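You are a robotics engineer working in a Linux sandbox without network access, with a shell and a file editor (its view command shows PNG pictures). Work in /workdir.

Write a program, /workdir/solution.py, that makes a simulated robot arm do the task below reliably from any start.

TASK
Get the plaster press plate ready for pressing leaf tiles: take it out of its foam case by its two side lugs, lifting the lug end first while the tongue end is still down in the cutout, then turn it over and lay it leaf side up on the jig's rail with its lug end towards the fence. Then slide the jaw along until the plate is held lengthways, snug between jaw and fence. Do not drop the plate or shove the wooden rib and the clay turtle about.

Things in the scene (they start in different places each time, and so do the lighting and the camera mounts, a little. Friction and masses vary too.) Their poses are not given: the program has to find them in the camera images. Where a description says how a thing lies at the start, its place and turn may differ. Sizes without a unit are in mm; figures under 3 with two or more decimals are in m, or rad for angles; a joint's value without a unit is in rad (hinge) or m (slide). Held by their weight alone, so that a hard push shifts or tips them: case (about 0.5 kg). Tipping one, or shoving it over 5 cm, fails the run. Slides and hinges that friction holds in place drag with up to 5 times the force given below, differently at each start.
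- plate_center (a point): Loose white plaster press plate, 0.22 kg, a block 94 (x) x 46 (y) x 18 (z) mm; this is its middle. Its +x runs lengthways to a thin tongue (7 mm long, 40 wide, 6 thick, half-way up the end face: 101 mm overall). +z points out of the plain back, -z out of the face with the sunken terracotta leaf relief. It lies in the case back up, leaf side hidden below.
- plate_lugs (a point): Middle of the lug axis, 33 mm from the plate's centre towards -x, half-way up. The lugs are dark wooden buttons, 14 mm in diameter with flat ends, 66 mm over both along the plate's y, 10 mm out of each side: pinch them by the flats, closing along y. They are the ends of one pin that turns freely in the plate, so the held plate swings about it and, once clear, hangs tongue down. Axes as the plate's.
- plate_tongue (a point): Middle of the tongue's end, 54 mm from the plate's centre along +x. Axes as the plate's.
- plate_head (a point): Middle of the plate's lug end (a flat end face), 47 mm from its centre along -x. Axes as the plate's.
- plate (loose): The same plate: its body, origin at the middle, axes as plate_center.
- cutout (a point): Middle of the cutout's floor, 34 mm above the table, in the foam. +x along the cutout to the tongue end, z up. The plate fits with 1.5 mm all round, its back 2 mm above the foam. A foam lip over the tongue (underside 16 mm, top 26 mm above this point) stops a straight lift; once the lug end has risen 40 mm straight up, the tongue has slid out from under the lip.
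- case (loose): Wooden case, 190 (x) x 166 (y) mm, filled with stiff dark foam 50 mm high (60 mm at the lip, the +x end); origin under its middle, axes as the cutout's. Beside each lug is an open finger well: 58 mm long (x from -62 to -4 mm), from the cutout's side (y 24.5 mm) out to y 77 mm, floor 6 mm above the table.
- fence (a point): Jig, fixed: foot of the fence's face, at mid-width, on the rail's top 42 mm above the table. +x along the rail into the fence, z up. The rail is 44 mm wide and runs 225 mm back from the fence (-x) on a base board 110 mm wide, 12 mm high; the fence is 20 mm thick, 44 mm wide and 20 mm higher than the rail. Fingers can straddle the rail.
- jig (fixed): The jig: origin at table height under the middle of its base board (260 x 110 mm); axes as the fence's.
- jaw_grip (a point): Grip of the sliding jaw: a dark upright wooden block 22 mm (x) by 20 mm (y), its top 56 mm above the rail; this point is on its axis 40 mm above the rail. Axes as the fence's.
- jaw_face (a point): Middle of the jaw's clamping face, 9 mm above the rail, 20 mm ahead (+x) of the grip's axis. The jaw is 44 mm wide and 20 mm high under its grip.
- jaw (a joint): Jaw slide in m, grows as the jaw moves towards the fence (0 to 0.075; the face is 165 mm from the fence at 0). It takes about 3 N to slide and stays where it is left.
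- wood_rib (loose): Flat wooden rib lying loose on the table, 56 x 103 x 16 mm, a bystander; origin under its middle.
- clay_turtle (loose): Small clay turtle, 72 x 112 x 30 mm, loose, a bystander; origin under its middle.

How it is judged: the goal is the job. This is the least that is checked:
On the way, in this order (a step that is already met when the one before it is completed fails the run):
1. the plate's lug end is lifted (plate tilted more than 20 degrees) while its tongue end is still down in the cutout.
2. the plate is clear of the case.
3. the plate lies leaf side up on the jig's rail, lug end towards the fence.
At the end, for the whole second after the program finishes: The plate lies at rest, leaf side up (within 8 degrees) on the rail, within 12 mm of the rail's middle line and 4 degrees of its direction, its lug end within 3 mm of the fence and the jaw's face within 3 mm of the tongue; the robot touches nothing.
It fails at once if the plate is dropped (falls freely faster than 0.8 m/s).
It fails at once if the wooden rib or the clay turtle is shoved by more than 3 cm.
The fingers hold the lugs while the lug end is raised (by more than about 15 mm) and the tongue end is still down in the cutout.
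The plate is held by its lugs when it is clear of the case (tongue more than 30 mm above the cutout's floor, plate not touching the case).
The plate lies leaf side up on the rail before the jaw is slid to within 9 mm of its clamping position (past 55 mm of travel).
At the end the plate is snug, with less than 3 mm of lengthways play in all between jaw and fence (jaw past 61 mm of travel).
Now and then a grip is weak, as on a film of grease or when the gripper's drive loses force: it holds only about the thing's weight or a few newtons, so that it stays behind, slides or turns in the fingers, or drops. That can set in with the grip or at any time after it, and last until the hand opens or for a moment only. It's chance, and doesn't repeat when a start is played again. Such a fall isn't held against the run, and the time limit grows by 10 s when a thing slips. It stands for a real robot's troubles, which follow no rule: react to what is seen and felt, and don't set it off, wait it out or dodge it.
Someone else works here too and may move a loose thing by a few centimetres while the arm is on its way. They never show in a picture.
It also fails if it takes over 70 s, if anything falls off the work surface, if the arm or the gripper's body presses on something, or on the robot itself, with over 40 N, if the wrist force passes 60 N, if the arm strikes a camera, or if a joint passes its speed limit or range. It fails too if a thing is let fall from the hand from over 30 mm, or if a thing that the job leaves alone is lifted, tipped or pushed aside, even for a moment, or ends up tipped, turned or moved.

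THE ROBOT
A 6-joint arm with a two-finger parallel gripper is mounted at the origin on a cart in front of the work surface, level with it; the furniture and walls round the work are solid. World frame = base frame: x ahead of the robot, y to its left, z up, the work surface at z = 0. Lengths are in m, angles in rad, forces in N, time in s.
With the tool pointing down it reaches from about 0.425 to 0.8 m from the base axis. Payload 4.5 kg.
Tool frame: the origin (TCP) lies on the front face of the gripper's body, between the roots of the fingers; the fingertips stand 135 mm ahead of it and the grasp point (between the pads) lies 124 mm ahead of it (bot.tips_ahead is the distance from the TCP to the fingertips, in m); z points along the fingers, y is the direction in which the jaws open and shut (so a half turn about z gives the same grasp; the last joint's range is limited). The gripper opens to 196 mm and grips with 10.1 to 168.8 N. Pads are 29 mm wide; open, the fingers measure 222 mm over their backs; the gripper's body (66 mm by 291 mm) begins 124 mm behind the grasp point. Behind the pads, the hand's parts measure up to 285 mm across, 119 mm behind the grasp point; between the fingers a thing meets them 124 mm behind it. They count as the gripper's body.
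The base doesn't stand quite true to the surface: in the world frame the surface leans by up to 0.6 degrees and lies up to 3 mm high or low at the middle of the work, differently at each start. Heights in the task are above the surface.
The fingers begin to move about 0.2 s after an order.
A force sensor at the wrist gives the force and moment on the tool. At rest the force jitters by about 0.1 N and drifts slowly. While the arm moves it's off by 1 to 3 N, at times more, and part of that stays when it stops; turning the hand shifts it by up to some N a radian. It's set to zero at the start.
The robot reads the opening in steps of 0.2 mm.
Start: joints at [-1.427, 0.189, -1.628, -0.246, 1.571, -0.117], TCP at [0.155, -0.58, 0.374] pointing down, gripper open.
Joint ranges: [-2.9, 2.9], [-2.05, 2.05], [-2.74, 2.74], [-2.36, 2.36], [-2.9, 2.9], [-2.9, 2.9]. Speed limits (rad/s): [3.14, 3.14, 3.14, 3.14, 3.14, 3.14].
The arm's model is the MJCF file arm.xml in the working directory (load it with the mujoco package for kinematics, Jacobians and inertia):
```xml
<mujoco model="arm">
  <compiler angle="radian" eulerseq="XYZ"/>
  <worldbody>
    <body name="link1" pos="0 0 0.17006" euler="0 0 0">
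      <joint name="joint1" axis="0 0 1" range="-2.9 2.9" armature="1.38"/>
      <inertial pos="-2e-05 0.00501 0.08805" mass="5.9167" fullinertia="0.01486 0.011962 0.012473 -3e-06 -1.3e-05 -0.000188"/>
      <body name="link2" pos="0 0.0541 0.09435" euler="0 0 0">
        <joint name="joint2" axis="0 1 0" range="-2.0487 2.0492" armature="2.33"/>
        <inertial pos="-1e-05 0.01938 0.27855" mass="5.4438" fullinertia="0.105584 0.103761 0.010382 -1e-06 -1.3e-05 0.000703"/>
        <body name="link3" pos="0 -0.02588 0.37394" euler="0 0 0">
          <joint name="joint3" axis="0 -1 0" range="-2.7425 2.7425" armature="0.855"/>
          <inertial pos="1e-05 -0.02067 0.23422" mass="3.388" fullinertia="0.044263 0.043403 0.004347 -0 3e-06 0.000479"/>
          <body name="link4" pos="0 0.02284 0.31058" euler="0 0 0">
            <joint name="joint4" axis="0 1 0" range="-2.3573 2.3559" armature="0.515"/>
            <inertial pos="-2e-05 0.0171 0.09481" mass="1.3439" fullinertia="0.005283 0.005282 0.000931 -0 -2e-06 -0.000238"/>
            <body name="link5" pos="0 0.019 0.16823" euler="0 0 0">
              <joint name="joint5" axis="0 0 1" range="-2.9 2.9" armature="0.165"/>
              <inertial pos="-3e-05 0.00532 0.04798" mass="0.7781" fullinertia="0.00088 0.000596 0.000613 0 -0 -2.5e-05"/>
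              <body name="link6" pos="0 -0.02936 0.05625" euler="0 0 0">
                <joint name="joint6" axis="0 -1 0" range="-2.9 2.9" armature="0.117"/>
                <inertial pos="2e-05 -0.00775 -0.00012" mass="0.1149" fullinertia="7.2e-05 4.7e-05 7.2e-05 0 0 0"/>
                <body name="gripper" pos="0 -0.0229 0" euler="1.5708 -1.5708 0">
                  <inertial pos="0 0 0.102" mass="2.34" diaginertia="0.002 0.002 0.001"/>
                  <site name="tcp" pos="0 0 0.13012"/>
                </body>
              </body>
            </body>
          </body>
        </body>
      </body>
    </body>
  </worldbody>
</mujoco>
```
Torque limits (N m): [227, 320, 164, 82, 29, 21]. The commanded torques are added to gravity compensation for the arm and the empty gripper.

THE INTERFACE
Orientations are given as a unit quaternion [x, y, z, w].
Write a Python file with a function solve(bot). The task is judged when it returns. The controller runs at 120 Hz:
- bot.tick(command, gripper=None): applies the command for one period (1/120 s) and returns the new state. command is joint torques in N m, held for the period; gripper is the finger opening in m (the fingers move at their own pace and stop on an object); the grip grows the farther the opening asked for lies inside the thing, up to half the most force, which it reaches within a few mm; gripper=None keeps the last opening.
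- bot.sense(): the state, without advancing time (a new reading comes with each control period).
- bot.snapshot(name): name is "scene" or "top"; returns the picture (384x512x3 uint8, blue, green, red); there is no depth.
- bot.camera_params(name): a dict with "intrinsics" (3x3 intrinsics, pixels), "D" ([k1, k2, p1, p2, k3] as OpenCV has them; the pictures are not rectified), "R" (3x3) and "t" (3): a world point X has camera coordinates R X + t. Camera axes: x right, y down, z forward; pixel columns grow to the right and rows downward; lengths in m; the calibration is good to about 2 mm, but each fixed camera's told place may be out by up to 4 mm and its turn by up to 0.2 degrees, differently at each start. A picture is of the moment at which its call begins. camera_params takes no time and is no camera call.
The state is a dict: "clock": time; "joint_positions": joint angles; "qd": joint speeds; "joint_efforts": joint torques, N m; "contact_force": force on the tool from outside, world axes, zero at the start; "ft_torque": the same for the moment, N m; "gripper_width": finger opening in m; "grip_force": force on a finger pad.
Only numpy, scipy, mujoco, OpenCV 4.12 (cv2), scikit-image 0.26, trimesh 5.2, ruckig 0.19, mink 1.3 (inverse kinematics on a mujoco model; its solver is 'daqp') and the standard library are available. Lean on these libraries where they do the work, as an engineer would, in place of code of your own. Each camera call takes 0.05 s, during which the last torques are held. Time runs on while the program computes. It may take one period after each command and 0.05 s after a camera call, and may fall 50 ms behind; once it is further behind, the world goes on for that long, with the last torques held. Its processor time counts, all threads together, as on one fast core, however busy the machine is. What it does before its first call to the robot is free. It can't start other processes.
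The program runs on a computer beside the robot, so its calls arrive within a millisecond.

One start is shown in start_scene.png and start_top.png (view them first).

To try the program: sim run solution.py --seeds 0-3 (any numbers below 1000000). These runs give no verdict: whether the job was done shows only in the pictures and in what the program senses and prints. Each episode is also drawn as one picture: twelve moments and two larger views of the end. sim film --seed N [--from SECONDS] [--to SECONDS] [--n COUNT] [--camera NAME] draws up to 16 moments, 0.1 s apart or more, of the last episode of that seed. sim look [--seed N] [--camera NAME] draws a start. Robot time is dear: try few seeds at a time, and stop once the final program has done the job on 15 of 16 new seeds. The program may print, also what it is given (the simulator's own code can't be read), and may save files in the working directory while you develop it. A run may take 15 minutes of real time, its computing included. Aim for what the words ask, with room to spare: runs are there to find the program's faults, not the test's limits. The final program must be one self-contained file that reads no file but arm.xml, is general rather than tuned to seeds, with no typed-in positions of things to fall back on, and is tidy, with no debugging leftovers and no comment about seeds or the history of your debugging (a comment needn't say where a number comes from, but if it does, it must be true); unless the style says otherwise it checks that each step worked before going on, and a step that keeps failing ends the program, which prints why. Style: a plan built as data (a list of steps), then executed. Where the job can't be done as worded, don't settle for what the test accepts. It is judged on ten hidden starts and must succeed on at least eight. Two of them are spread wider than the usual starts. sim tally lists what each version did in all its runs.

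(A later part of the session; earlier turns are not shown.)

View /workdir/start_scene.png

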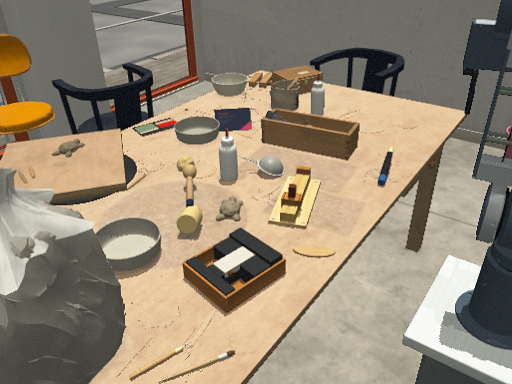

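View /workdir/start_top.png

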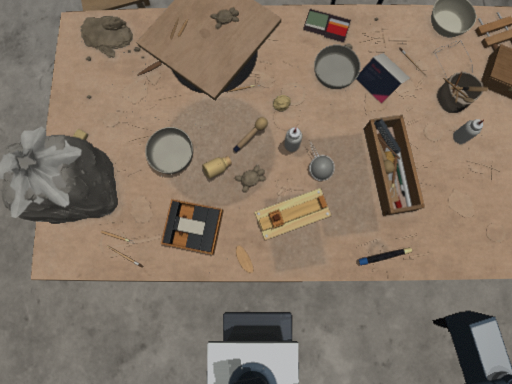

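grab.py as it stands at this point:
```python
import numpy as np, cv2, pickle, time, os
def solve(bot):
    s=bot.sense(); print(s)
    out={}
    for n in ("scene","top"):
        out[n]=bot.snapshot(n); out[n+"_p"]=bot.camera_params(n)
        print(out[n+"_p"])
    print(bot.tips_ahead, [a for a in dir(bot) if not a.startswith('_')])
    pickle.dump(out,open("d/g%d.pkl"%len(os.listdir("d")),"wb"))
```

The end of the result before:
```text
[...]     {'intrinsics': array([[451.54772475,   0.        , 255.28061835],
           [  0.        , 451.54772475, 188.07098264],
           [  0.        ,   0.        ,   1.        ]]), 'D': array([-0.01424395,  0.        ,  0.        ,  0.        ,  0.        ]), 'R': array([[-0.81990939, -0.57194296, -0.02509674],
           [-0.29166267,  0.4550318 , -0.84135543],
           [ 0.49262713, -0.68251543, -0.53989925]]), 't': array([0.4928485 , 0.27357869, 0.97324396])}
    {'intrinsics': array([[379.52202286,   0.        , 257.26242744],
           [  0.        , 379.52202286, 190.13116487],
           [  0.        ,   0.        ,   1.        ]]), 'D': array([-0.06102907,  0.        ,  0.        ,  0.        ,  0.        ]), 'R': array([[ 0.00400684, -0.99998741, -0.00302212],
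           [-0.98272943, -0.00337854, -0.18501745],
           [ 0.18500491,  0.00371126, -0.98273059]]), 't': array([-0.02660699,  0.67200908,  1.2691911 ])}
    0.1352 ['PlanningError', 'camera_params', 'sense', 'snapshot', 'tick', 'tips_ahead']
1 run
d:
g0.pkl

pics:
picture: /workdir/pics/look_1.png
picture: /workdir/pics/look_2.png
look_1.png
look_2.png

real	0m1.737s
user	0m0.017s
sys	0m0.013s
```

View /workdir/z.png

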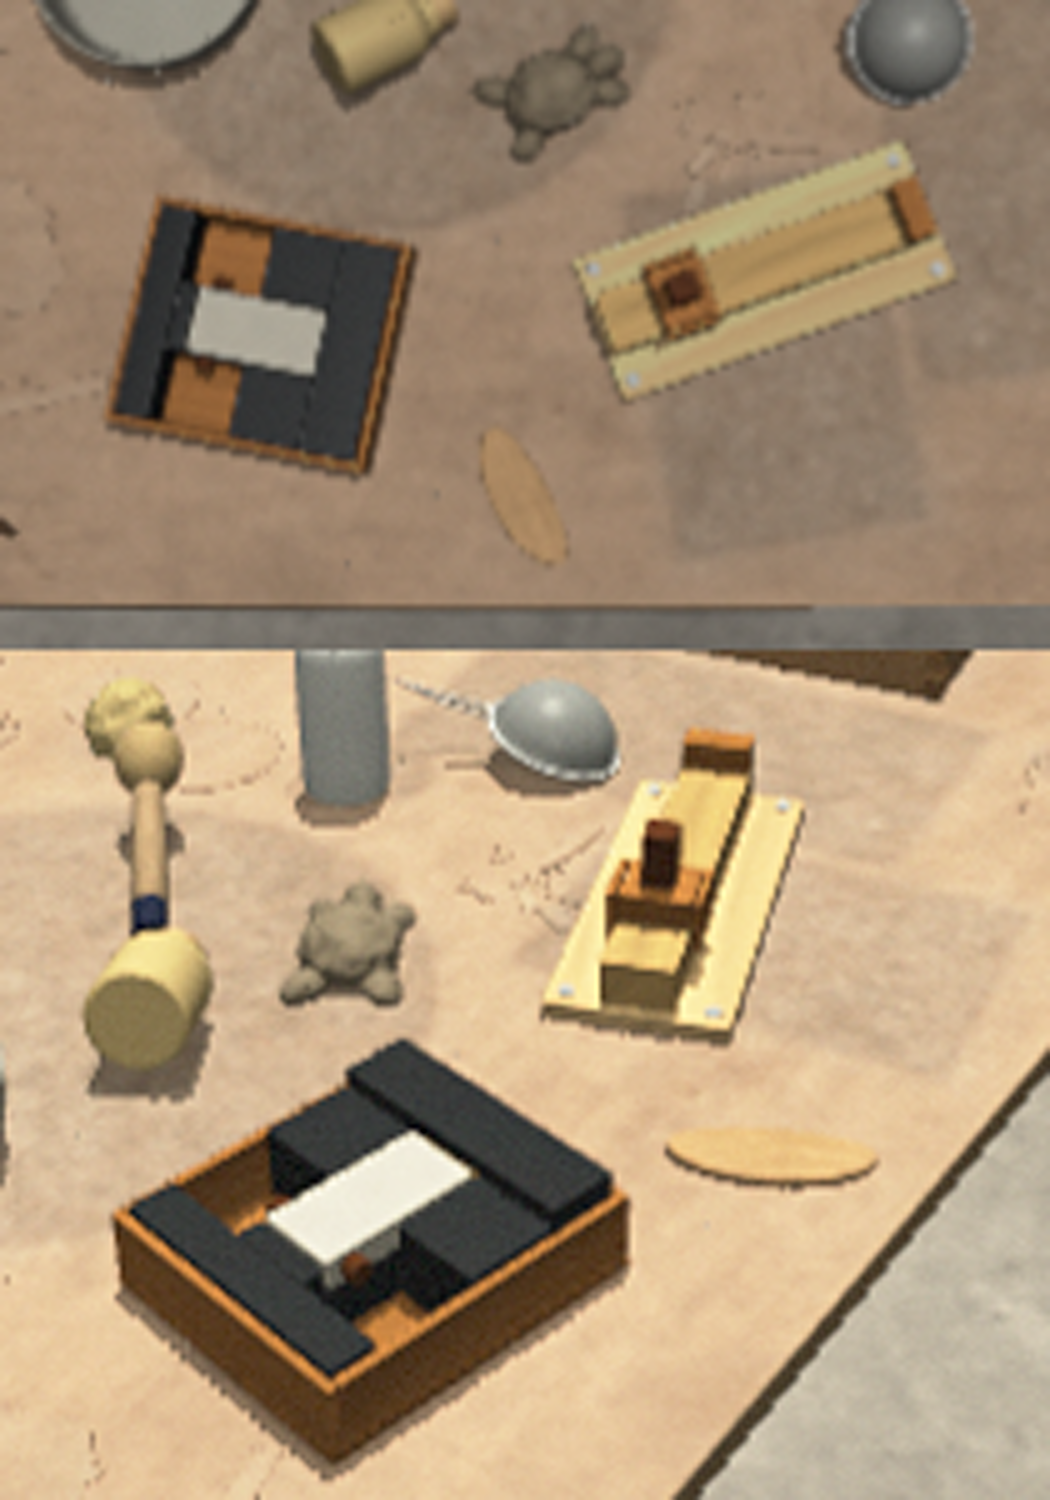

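```bash
cd /workdir; for s in $(seq 2 16); do sim look --seed $s --camera top; done >/dev/null; python -c "
import cv2,numpy as np
ims=[cv2.imread('pics/look_%d.png'%i) for i in range(2,18)]
print(ims[0].shape)
ims=[cv2.resize(i,(512,384))[60:320,60:460] for i in ims]
cv2.imwrite('z.png',np.vstack([np.hstack(ims[i*4:i*4+4]) for i in range(4)]))"
```

View /workdir/z.png

```text
(384, 512, 3)
```

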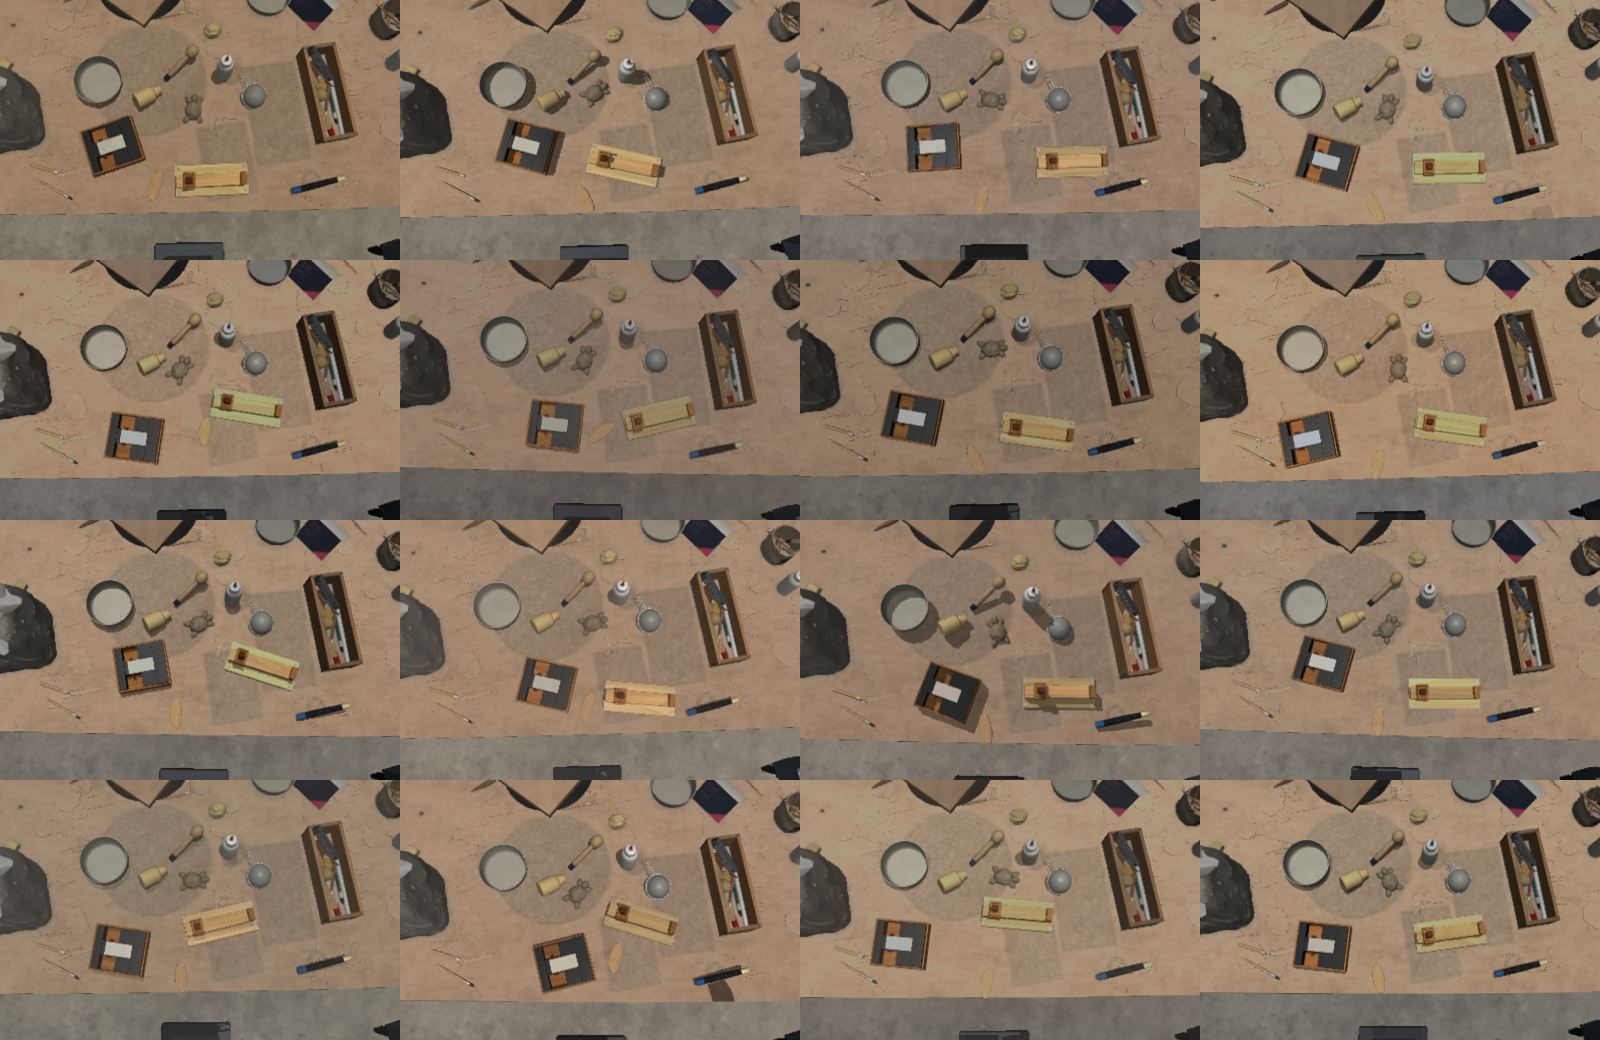

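```bash
cd /workdir; cat > grab.py <<'E'
import numpy as np, cv2, pickle, time, os
def solve(bot):
    out={}
    for n in ("scene","top"):
        out[n]=bot.snapshot(n); out[n+"_p"]=bot.camera_params(n)
    p=out["scene_p"];q=out["top_p"]
    print((-p['R'].T@p['t']).round(3),(-q['R'].T@q['t']).round(3))
    pickle.dump(out,open("d/g%d.pkl"%len(os.listdir("d")),"wb"))
E
for s in $(seq 1 19); do sim run grab.py --seeds $s | grep '\['; done; ls d pics
cat > rect.py <<'E'
import pickle,cv2,numpy as np
def proj(p,X):
    c=X@p['R'].T+p['t'];u=c[...,:2]/c[...,2:];r=(u**2).sum(-1,keepdims=True);u=u*(1+p['D'][0]*r);K=p['intrinsics'];return u*K[0,0]+K[:2,2]
rows=[]
for i in (0,5,7,12):
    g=pickle.load(open(f'd/g{i}.pkl','rb'))
    rows.append(np.vstack([cv2.resize(g['top'][120:290,130:360],None,fx=4,fy=4,interpolation=cv2.INTER_CUBIC),cv2.resize(g['scene'][130:340,140:370],None,fx=4,fy=4,interpolation=cv2.INTER_CUBIC)]))
cv2.imwrite('z.png',np.hstack(rows[:2]));cv2.imwrite('z2.png',np.hstack(rows[2:]))
E
python rect.py
```

View /workdir/z.png

View /workdir/z2.png

```text
    [0.026 0.844 0.77 ] [ 0.439 -0.032  1.368]
    [-0.001  0.819  0.775] [ 0.41  -0.049  1.391]
    [0.002 0.833 0.769] [ 0.414 -0.044  1.383]
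    [0.021 0.848 0.79 ] [ 0.438 -0.032  1.368]
    [0.01  0.846 0.769] [ 0.404 -0.046  1.392]
    [0.027 0.851 0.795] [ 0.422 -0.055  1.396]
    [-0.013  0.825  0.764] [ 0.423 -0.034  1.362]
    [-0.009  0.845  0.783] [ 0.407 -0.025  1.383]
    [0.007 0.86  0.762] [ 0.409 -0.035  1.39 ]
    [-0.004  0.842  0.769] [ 0.425 -0.042  1.399]
    [-0.011  0.852  0.775] [ 0.4   -0.031  1.359]
    [0.016 0.843 0.771] [ 0.4   -0.035  1.395]
    [0.014 0.84  0.77 ] [ 0.435 -0.052  1.372]
    [0.007 0.843 0.754] [ 0.397 -0.035  1.362]
    [-0.015  0.833  0.763] [ 0.403 -0.06   1.358]
    [0.001 0.822 0.781] [ 0.404 -0.033  1.397]
    [0.01  0.824 0.772] [ 0.422 -0.037  1.362]
    [0.004 0.837 0.781] [ 0.386 -0.048  1.389]
    [0.005 0.815 0.779] [ 0.399 -0.051  1.391]
d:
g0.pkl
g1.pkl
g10.pkl
g11.pkl
g12.pkl
g13.pkl
g14.pkl
g15.pkl
g16.pkl
g17.pkl
g18.pkl
g19.pkl
g2.pkl
g3.pkl
g4.pkl
g5.pkl
g6.pkl
g7.pkl
g8.pkl
g9.pkl

pics:
look_1.png
look_10.png
look_11.png
look_12.png
look_13.png
look_14.png
look_15.png
look_16.png
look_17.png
look_2.png
look_3.png
look_4.png
look_5.png
look_6.png
look_7.png
look_8.png
look_9.png
```

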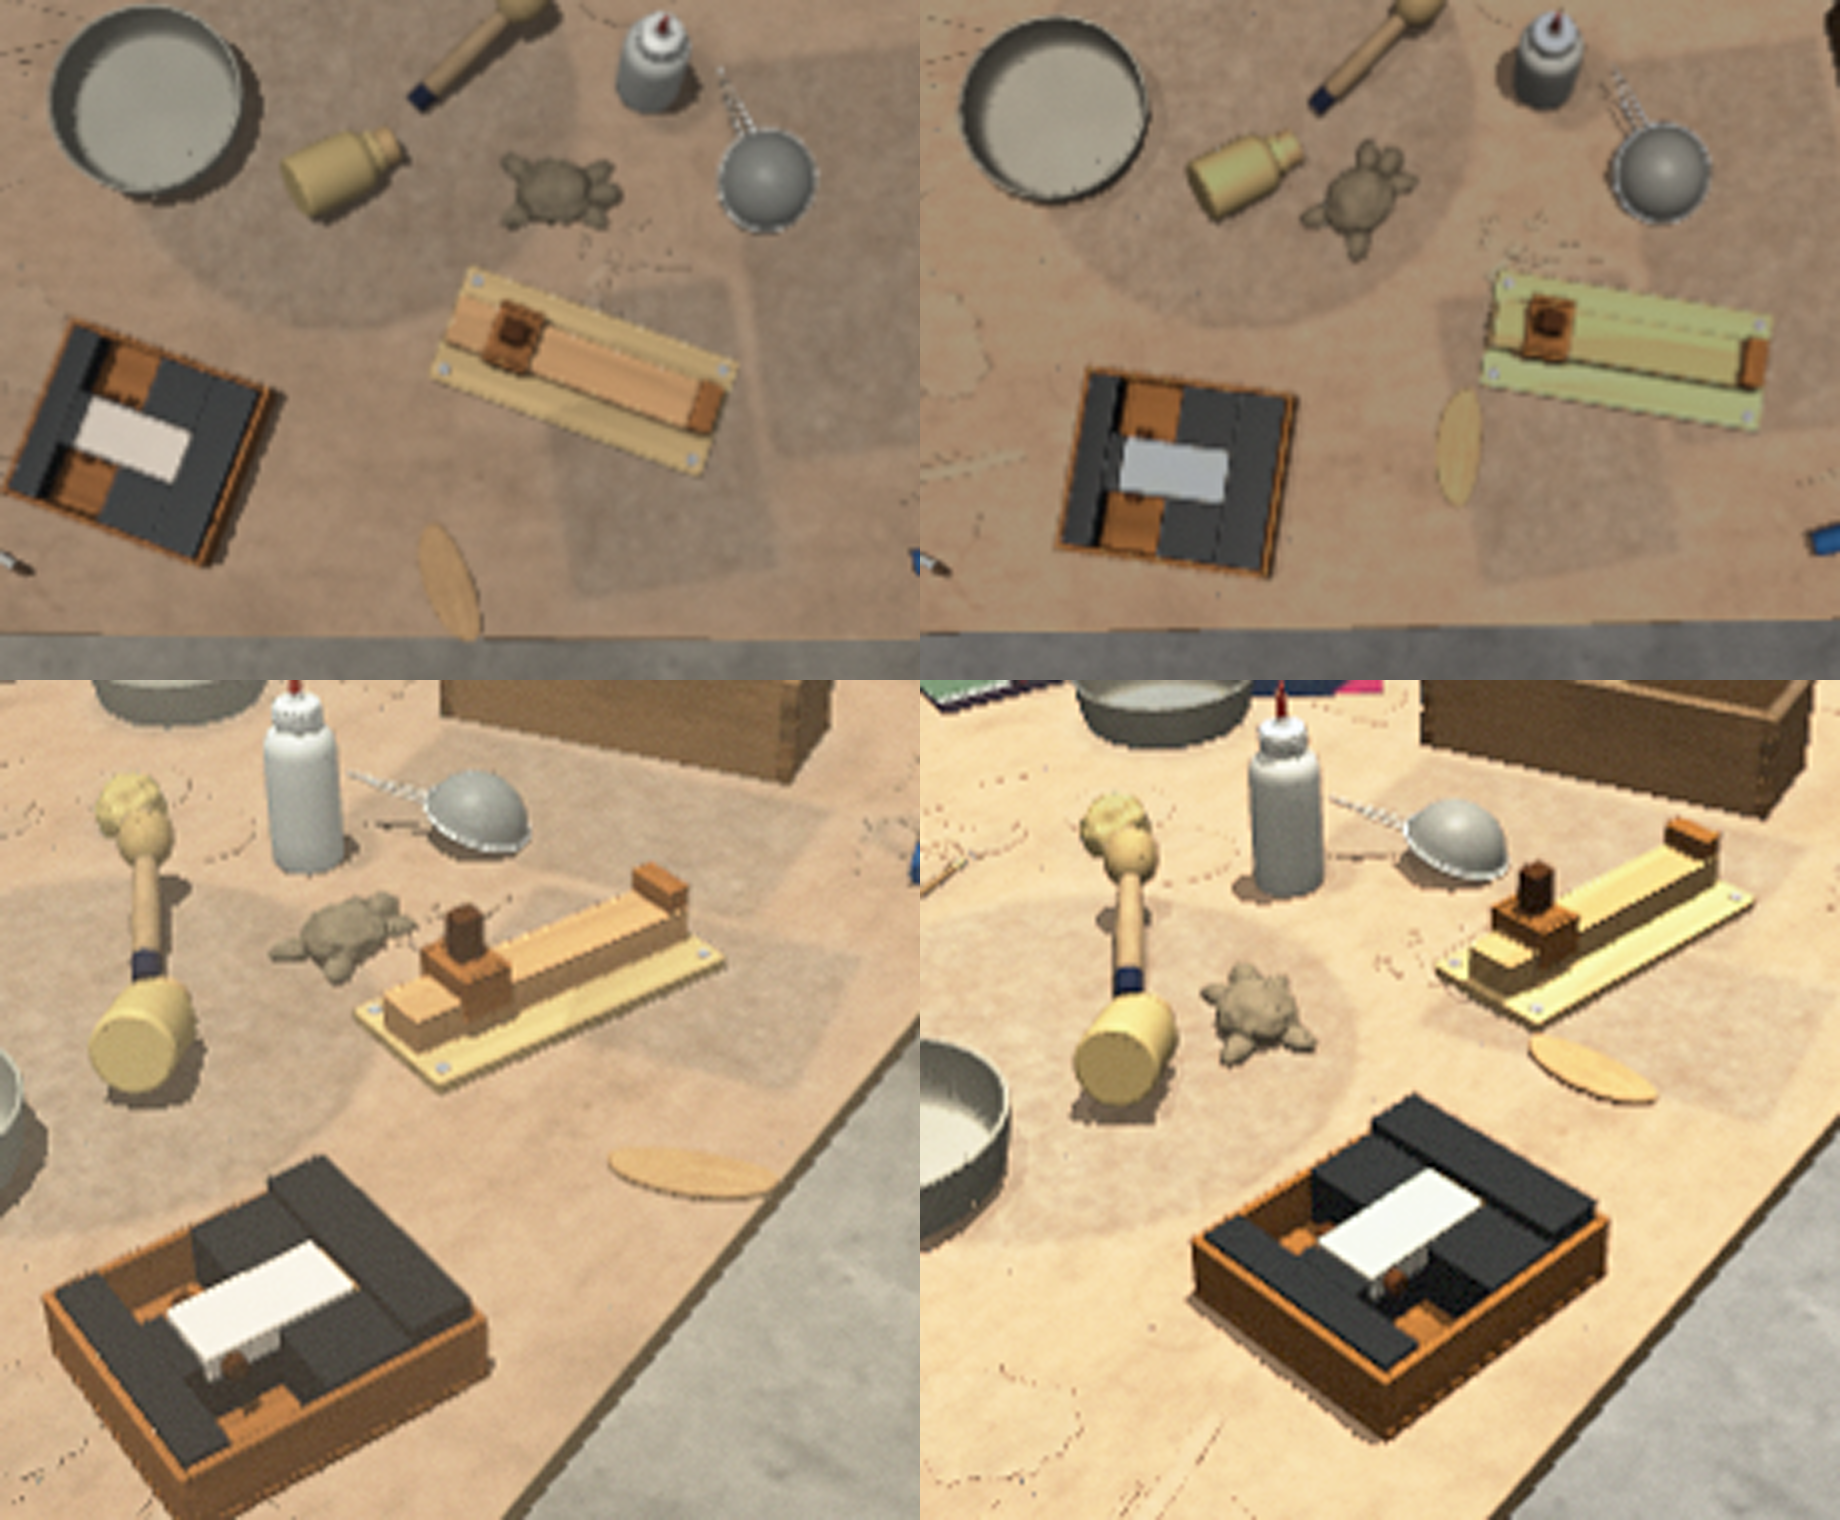

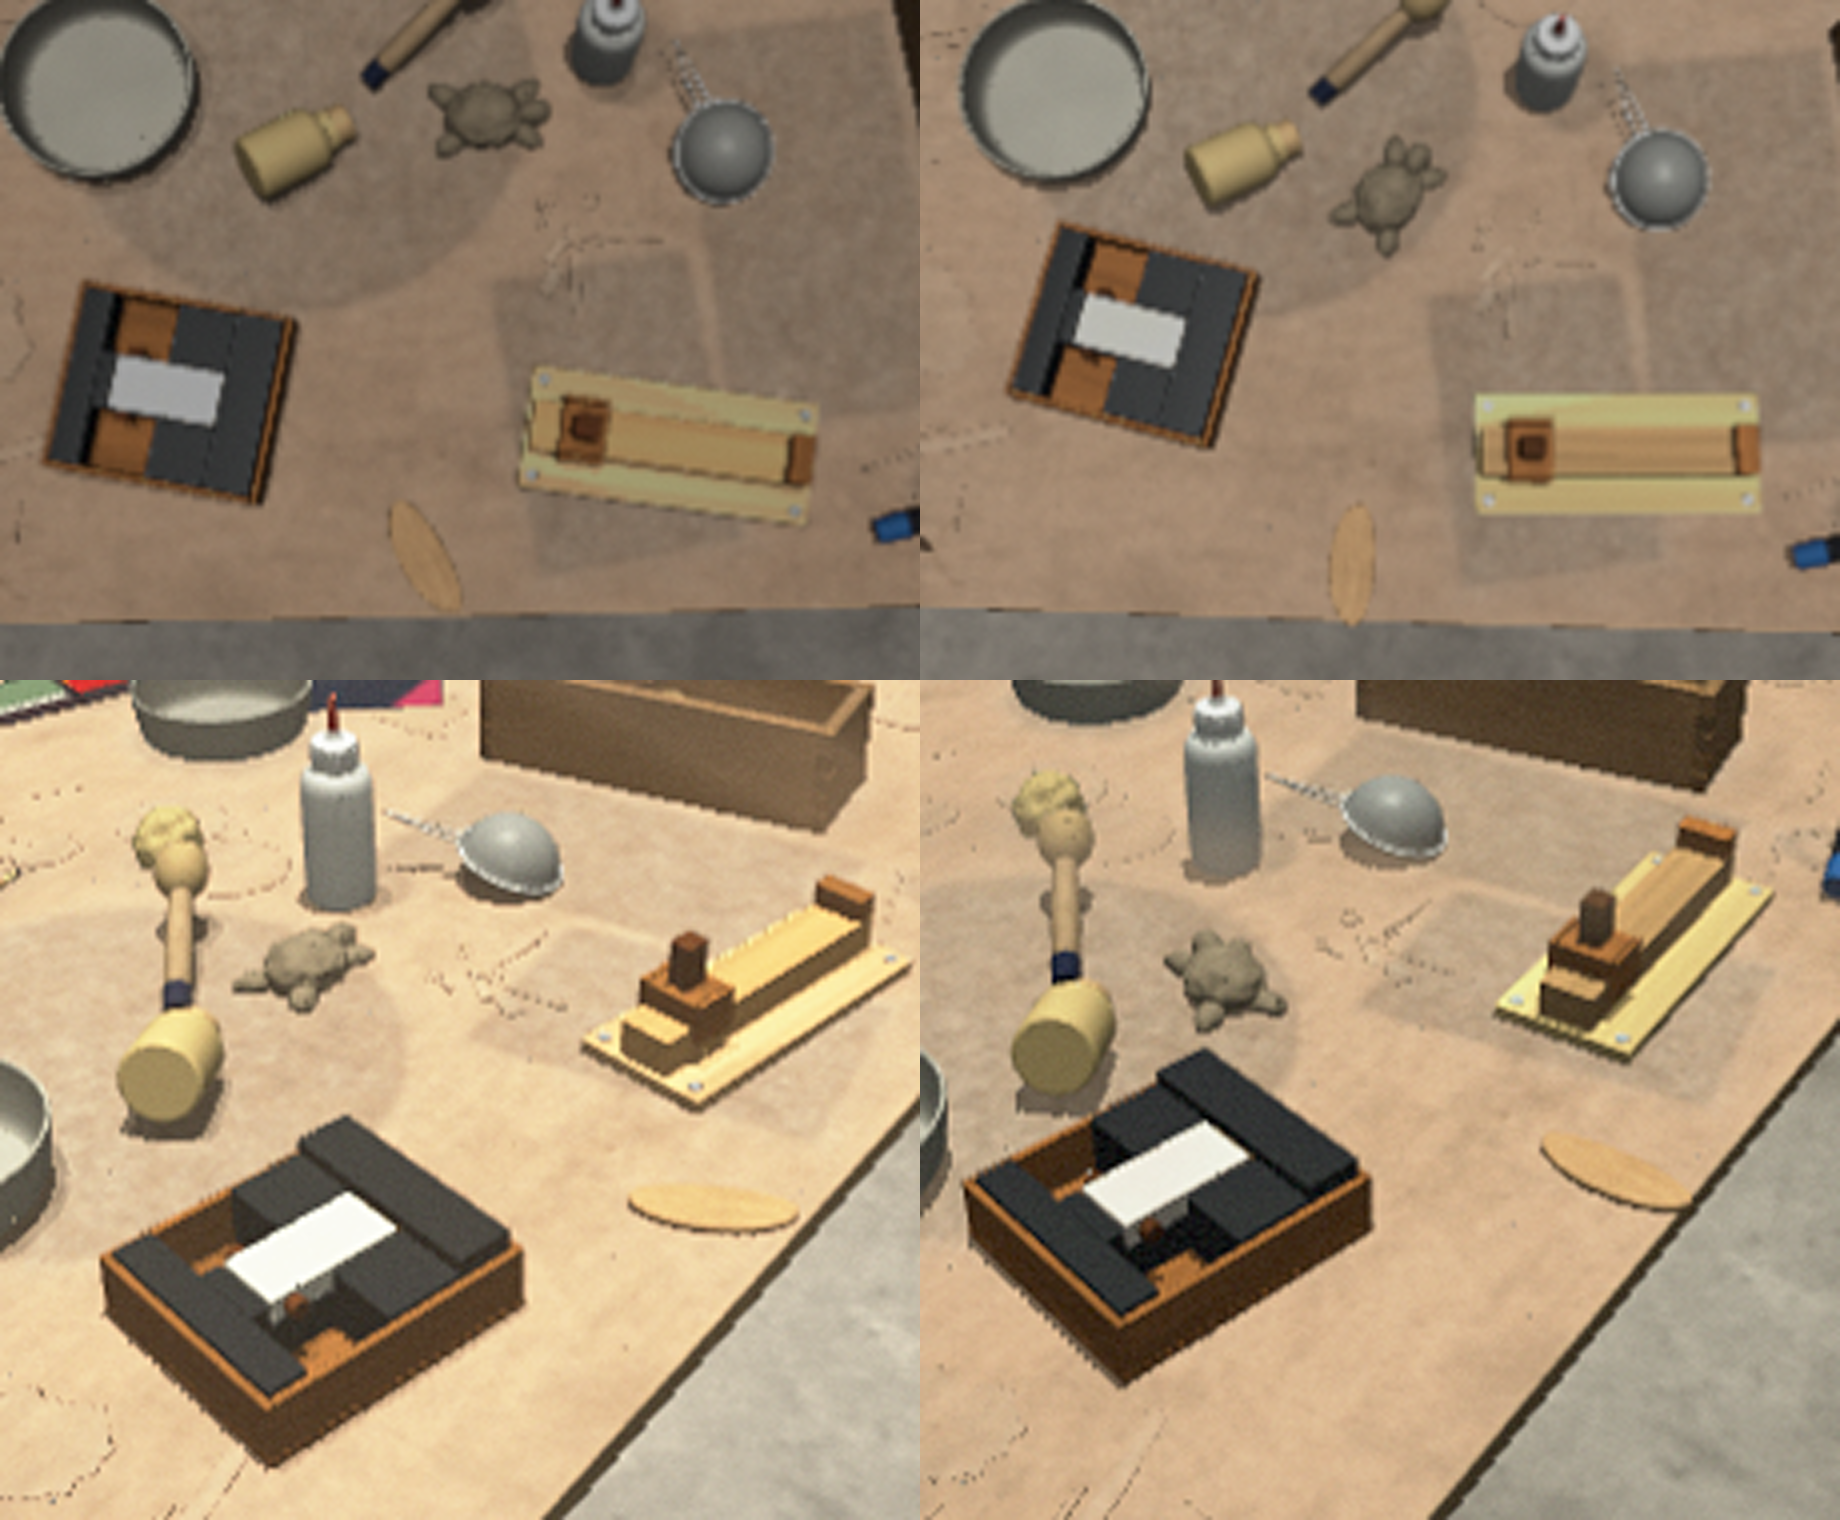

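```bash
cd /workdir; cat > vis.py <<'E'
import cv2, numpy as np
from scipy.ndimage import map_coordinates
from scipy.spatial.transform import Rotation
MM=1e-3
def rot_z(a):
    c,s=np.cos(a),np.sin(a); return np.array([[c,-s,0],[s,c,0],[0,0,1.]])
class Frame:
    def __init__(s,p,R): s.p=np.array(p,float); s.R=R
    def __call__(s,x): return np.asarray(x)@s.R.T+s.p
    def local(s,x): return (np.asarray(x)-s.p)@s.R
    @property
    def yaw(s): return np.arctan2(s.R[1,0],s.R[0,0])
class Shape:
    def __init__(s,boxes,step=5):
        b=np.array(boxes,float).reshape(-1,3,2)*MM
        s.lo,s.hi=b[...,0],b[...,1]
        P,D,I=[],[],[]
        for k,box in enumerate(b):
            for a in range(3):
                n=int((box[a,1]-box[a,0])/(step*MM))
                t=np.linspace(*box[a],n+2)[1:-1]
                u,v=(a+1)%3,(a+2)%3
                for cu in box[u]:
                    for cv in box[v]:
                        p=np.zeros((n,3));p[:,a]=t;p[:,u]=cu;p[:,v]=cv
                        P.append(p);D+= [np.eye(3)[a]]*n;I+=[k]*n
        s.pts,s.dirs,s.box=np.vstack(P),np.array(D),np.array(I)
    def hides(s,pts,eye):
        d=eye-pts; d=d/np.linalg.norm(d,axis=1,keepdims=True)+1e-12
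        a=(s.lo+2e-4-pts[:,None])/d[:,None]; b=(s.hi-2e-4-pts[:,None])/d[:,None]
        near,far=np.minimum(a,b).max(2),np.maximum(a,b).min(2)
        return ((near<far)&(far>0)).any(1)
class View:
    def __init__(s,img,p):
        s.img=img;s.K=p['intrinsics'];s.k1=p['D'][0];s.R=p['R'];s.t=p['t'];s.eye=-s.R.T@s.t;s.shift=np.zeros(2)
        lab=cv2.cvtColor(img.astype(np.float32)/255,cv2.COLOR_BGR2Lab)*np.float32([1,1.5,1.5])
        s.lab=lab
        b=cv2.GaussianBlur(lab,(0,0),0.6)
        gx,gy=cv2.Scharr(b,-1,1,0)/32,cv2.Scharr(b,-1,0,1)/32
        s.grad=np.dstack([gx,gy])
    def project(s,X):
        c=X@s.R.T+s.t;u=c[...,:2]/c[...,2:]
        return u*(1+s.k1*(u*u).sum(-1,keepdims=True))*s.K[0,0]+s.K[:2,2]+s.shift
def sample(img,uv):
    uv=uv.astype(np.float32)
    return cv2.remap(img,uv[...,0],uv[...,1],cv2.INTER_CUBIC,borderMode=cv2.BORDER_REPLICATE)
def search(view,shape,centre,half,yaws,cell=0.005,z0=0):
    pad=int(np.linalg.norm(shape.pts[:,:2],axis=1).max()/cell)+2
    nx,ny=(int(h/cell) for h in half)
    gx,gy=np.meshgrid(np.arange(-nx-pad,nx+pad+1)*cell+centre[0],np.arange(-ny-pad,ny+pad+1)*cell+centre[1],indexing='ij')
    layers={}
    flat=shape.dirs[:,2]==0
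    level=np.round(shape.pts[:,2]/0.004).astype(int)
    for l in np.unique(level[flat]):
        im=cv2.GaussianBlur(sample(view.lab,view.project(np.dstack([gx,gy,np.full_like(gx,z0+l*.004)]))),(0,0),0.6)
        dx,dy=cv2.Scharr(im,-1,0,1)/32,cv2.Scharr(im,-1,1,0)/32
        xx,yy,xy=(dx*dx).sum(2),(dy*dy).sum(2),(dx*dy).sum(2)
        n=xx+yy+9
        layers[l]=((yy-xx)/n,-2*xy/n)
    found=[]
    for yaw in yaws:
        f=Frame([*centre[:2],z0],rot_z(yaw))
        ok=np.flatnonzero(flat&~shape.hides(shape.pts,f.local(view.eye)))[::2]
        e={l:a*np.float32(np.cos(2*yaw))+b*np.float32(np.sin(2*yaw)) for l,(a,b) in layers.items()}
        tot=np.zeros((2*nx+1,2*ny+1),np.float32)
        for k,(i,j) in zip(ok,np.round(shape.pts[ok]@f.R.T/cell).astype(int)[:,:2]+pad):
            w=e[level[k]][i:i+2*nx+1,j:j+2*ny+1]
            if shape.dirs[k,0]: tot+=w
            else: tot-=w
        i,j=np.unravel_index(tot.argmax(),tot.shape)
        found.append((tot[i,j]/len(ok),Frame([gx[i+pad,j+pad],gy[i+pad,j+pad],z0],f.R)))
    return sorted(found,key=lambda c:-c[0])
def match(view,shape,f,reach):
    ok=~shape.hides(shape.pts,f.local(view.eye))
    X=f(shape.pts[ok]);uv=view.project(X)
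    t=view.project(X+1e-3*shape.dirs[ok]@f.R.T)-uv
    n=t[:,::-1]*[1,-1]/np.linalg.norm(t,axis=1,keepdims=True)
    s=np.arange(-reach,reach+.01,.25)
    at=uv[:,None]+s[:,None]*n[:,None]
    g=np.linalg.norm(sample(view.grad[...,:3].copy(),at)*n[:,None,:1]+sample(view.grad[...,3:].copy(),at)*n[:,None,1:],axis=2)
    peak=(g[:,1:-1]>=g[:,:-2])&(g[:,1:-1]>g[:,2:])
    q=peak*g[:,1:-1]**2/(g[:,1:-1]**2+9)*np.exp(-.5*(s[1:-1]/reach)**2*2)
    k=q.argmax(1);r=np.arange(len(k))
    return X,n,s[k+1],q[r,k],np.flatnonzero(ok)
def refine(views,shape,f,shift_sd=1.2,z_sd=0.003):
    z0=f.p[2]; views0=[v.shift.copy() for v in views]; N=4+2*len(views)
    for reach in (3,3,2,2,1.5,1.5,1.5):
        A,b,Q=[],[],[]
        for i,v in enumerate(views):
            X,n,d,q,_=match(v,shape,f,reach);uv=v.project(X)
            J=np.zeros((len(X),N))
            for k,dX in enumerate([*np.eye(3),np.cross([0,0,1],X-f.p)]):
                J[:,k]=((v.project(X+1e-4*dX)-uv)*n).sum(1)/1e-4
            J[:,4+2*i:6+2*i]=n
            w=np.sqrt(q/(1+(d/(reach/3))**2))
            A.append(J*w[:,None]);b.append(d*w);Q.append((q*(abs(d)<.8)).mean())
        sd=np.r_[z_sd,1,[shift_sd]*(N-4)]
        A.append(np.eye(N)[2:]/sd[:,None]);b.append(np.r_[z0-f.p[2],0,np.concatenate([a-v.shift for a,v in zip(views0,views)])]/sd)
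        x=np.linalg.lstsq(np.vstack(A),np.concatenate(b),rcond=None)[0]
        f=Frame(f.p+x[:3],rot_z(x[3])@f.R)
        for i,v in enumerate(views): v.shift=v.shift+x[4+2*i:6+2*i]
    return f,Q
JIGB=[(-232.5,27.5,-55,55,0,12),(-225,20,-22,22,12,42),(0,20,-22,22,42,62)]
JIG=Shape(JIGB)
JAWB=[(-40,0,-28,28,26,62),(-31,-9,-10,10,62,98)]
JAW=Shape(JAWB,3)
CASEB=[(-95,95,-83,-77,0,46),(-95,95,77,83,0,46),(-95,-89,-77,77,0,46),(89,95,-77,77,0,46),(-89,-62,-77,77,6,50),(-4,48.5,-77,77,6,50),(48.5,89,-77,77,6,60),(-47,47,-23,23,34,52)]
CASE=Shape(CASEB)
def draw(v,items,c,S=6,h=60):
    u=v.project(c).astype(int)-h
    im=cv2.resize(cv2.copyMakeBorder(v.img,h,h,h,h,0)[u[1]+h:u[1]+3*h,u[0]+h:u[0]+3*h],None,fx=S,fy=S,interpolation=cv2.INTER_CUBIC)
    for sh,f in items:
        ok=~sh.hides(sh.pts,f.local(v.eye))
        for p in v.project(f(sh.pts[ok])): cv2.circle(im,tuple(np.round((p-u+.5)*S-.5).astype(int).tolist()),1,(255,0,0),-1)
    return im
if __name__=="__main__":
    import pickle,time
    cv2.setNumThreads(1)
    for i in range(20):
        g=pickle.load(open(f'd/g{i}.pkl','rb'));t=time.process_time();ims=[]
        for nm,sh in(("jig",JIG),("case",CASE)):
            V=[View(g[n],g[n+'_p']) for n in('top','scene')]
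            c=search(V[0],sh,(.62,0),(.25,.55),np.radians(np.arange(0,360,4)))
            alt=[s for s,f in c if np.linalg.norm(f.p-c[0][1].p)>.03 or abs(np.sin((f.yaw-c[0][1].yaw)/2))>.1][0]
            f,Q=refine(V[:1],sh,c[0][1]);f,Q=refine(V,sh,f)
            print(i,nm,round(c[0][0],2),round(alt,2),f.p.round(4),np.degrees(f.yaw).round(1),np.round(Q,2),V[0].shift.round(1),V[1].shift.round(1),round(time.process_time()-t,2))
            it=[(sh,f)]
            if nm=="jig":
                best=max(np.arange(-.17,-.1,.001),key=lambda x:sum((lambda m:(m[3]*np.exp(-m[2]**2)).mean())(match(v,JAW,Frame(f([x,0,0]),f.R),1.5)) for v in V))
                print('  jaw',best);it.append((JAW,Frame(f([best,0,0]),f.R)))
            ims.append(np.hstack([draw(v,it,f([-.1*(nm=="jig"),0,.03]),7) for v in V]))
        cv2.imwrite(f'pics/fit{i}.png',np.vstack(ims))
E
python vis.py
```

View /workdir/pics/fit0.png

```text
0 jig 0.71 0.66 [ 0.5664 -0.1838 -0.0045] -110.3 [0.73 0.65] [ 0.3 -0.4] [1.  0.2] 0.4
  jaw -0.143
0 case 0.75 0.71 [0.5312 0.3053 0.    ] -109.6 [0.68 0.45] [ 0.4 -0.6] [0.5 0.7] 1.25
1 jig 0.72 0.72 [ 0.4777 -0.1946 -0.0031] -88.5 [0.8  0.73] [-0.8  0.9] [-0.2  0.1] 0.29
  jaw -0.16
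1 case 0.7 0.65 [ 0.6042  0.2544 -0.0033] -71.8 [0.71 0.72] [-1.6  1.8] [0.1 0.9] 1.16
2 jig 0.74 0.71 [ 0.5119 -0.2289 -0.0055] -104.3 [0.71 0.37] [-0.9  0.5] [ 0.7 -0.4] 0.29
  jaw -0.157
2 case 0.72 0.7 [ 0.6134  0.2218 -0.0028] -106.5 [0.73 0.48] [-0.3  0.5] [-0.3  0.9] 1.19
3 jig 0.65 0.6 [ 0.5449 -0.1985 -0.0036] 90.7 [0.66 0.74] [0.4 0.5] [-0.4  0.3] 0.29
  jaw -0.164
3 case 0.7 0.64 [ 0.6018  0.2011 -0.002 ] -86.8 [0.74 0.74] [0.9 0.2] [-0.6 -0.2] 1.16
4 jig 0.74 0.68 [ 5.536e-01 -1.251e-01  3.000e-04] 89.2 [0.68 0.77] [-0.3  1.2] [-0.1 -0.8] 0.29
  jaw -0.166
4 case 0.77 0.71 [0.5841 0.2073 0.    ] -106.8 [0.75 0.79] [0.4 1. ] [ 0.4 -0.8] 1.17
5 jig 0.68 0.68 [ 0.6319 -0.1176 -0.0027] 79.3 [0.7  0.78] [-0.   1.1] [-0.2 -0.3] 0.29
  jaw -0.165
5 case 0.76 0.73 [ 0.5071  0.1875 -0.0023] -98.7 [0.7 0.8] [-0.8  1.6] [-0.2  0.1] 1.15
6 jig 0.59 0.59 [ 0.5435 -0.1715 -0.0014] 104.3 [0.65 0.73] [0.1 0.8] [ 0.2 -0.5] 0.3
  jaw -0.12799999999999997
6 case 0.68 0.64 [0.5319 0.1049 0.0007] -94.9 [0.7  0.74] [-0.2  1.2] [ 0.  -0.4] 1.21
7 jig 0.68 0.66 [ 0.494  -0.3035 -0.0068] -99.2 [0.66 0.77] [-0.8 -0.2] [0.7 0.5] 0.29
  jaw -0.162
7 case 0.73 0.69 [ 5.588e-01  2.395e-01 -2.000e-04] -101.2 [0.73 0.76] [-0.2 -0.6] [0.3 0.5] 1.19
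8 jig 0.65 0.63 [ 0.5576 -0.1333 -0.0012] 80.5 [0.61 0.79] [0.1 0.8] [-0.2 -0.6] 0.3
  jaw -0.158
8 case 0.69 0.67 [ 0.5071  0.2765 -0.0006] -78.5 [0.71 0.71] [0.2 1. ] [-0.2 -0.5] 1.2
9 jig 0.81 0.77 [ 0.6482 -0.1599 -0.0046] 72.7 [0.7  0.77] [ 0.1 -0.7] [1.  0.5] 0.31
  jaw -0.165
9 case 0.68 0.62 [ 0.6107  0.1819 -0.0043] -78.9 [0.76 0.52] [-0.1  0.2] [0.2 0.4] 1.22
10 jig 0.7 0.68 [ 0.4984 -0.1046 -0.0007] 83.4 [0.66 0.66] [-0.2  0.1] [ 0.3 -0.1] 0.29
  jaw -0.165
10 case 0.77 0.74 [ 0.5467  0.1249 -0.002 ] -104.1 [0.74 0.72] [-1.   0.5] [ 0.3 -0.2] 1.15
11 jig 0.65 0.63 [ 0.5426 -0.3601 -0.0076] -89.4 [0.69 0.58] [-0.6  1.3] [ 0.2 -0.3] 0.29
  jaw -0.155
11 case 0.74 0.71 [ 0.5306  0.1409 -0.0056] -108.9 [0.67 0.68] [0.1 0.7] [-0.1  0. ] 1.24
12 jig 0.76 0.76 [ 0.5131 -0.1162 -0.0007] 91.7 [0.78 0.77] [-0.3 -0.2] [-0. -1.] 0.29
  jaw -0.164
12 case 0.75 0.7 [ 0.6105  0.2246 -0.0011] -103.0 [0.74 0.76] [-0.2 -0.5] [ 0.4 -0.8] 1.19
13 jig 0.67 0.67 [ 0.5821 -0.0094 -0.0007] 102.5 [0.66 0.77] [-0.2 -0.6] [ 0.9 -0.1] 0.29
  jaw -0.165
13 case 0.74 0.7 [0.5125 0.2489 0.0006] -99.6 [0.71 0.72] [-0.1 -0.4] [1.  0.1] 1.19
14 jig 0.68 0.67 [ 0.6212 -0.2887 -0.0032] -107.2 [0.71 0.79] [-0.5  0.9] [ 0.1 -0.4] 0.3
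  jaw -0.152
14 case 0.72 0.69 [ 0.4923  0.0848 -0.0047] -75.4 [0.77 0.72] [0.1 0.5] [-0.1 -1.1] 1.21
15 jig 0.67 0.67 [ 6.713e-01  4.000e-04 -4.400e-03] 84.0 [0.67 0.4 ] [-0.  1.] [ 0.3 -0.6] 0.3
  jaw -0.166
15 case 0.75 0.7 [ 0.5487  0.3096 -0.0034] -95.8 [0.72 0.77] [-2.   0.3] [0.2 1. ] 1.19
16 jig 0.67 0.66 [ 0.5932 -0.324  -0.005 ] -82.1 [0.71 0.79] [0.8 0.6] [ 0. -0.] 0.29
  jaw -0.165
16 case 0.7 0.67 [ 0.5316  0.2389 -0.0016] -96.1 [0.72 0.46] [0.  0.8] [0.6 0. ] 1.2
17 jig 0.62 0.62 [ 0.6056 -0.0653 -0.003 ] 94.2 [0.64 0.73] [0.3 1. ] [-0.4 -0.7] 0.29
  jaw -0.166
17 case 0.67 0.61 [0.5385 0.2633 0.0015] -95.4 [0.68 0.52] [ 0.4 -0.2] [-0.1 -0. ] 1.2
18 jig 0.7 0.66 [ 0.5246 -0.2694 -0.0048] -80.5 [0.68 0.82] [-1.2 -0.1] [ 0.9 -0.1] 0.29
  jaw -0.149
18 case 0.75 0.72 [ 0.5629  0.2353 -0.0033] -106.9 [0.72 0.77] [-1.3 -0. ] [ 0.6 -0.1] 1.19
19 jig 0.8 0.79 [ 0.4477 -0.1534 -0.0038] -92.5 [0.76 0.81] [-1.2 -0.3] [0.5 0.2] 0.28
  jaw -0.159
19 case 0.74 0.73 [ 0.5736  0.2547 -0.0029] -107.6 [0.73 0.78] [-1.  -0.3] [ 0.7 -0.2] 1.16
```

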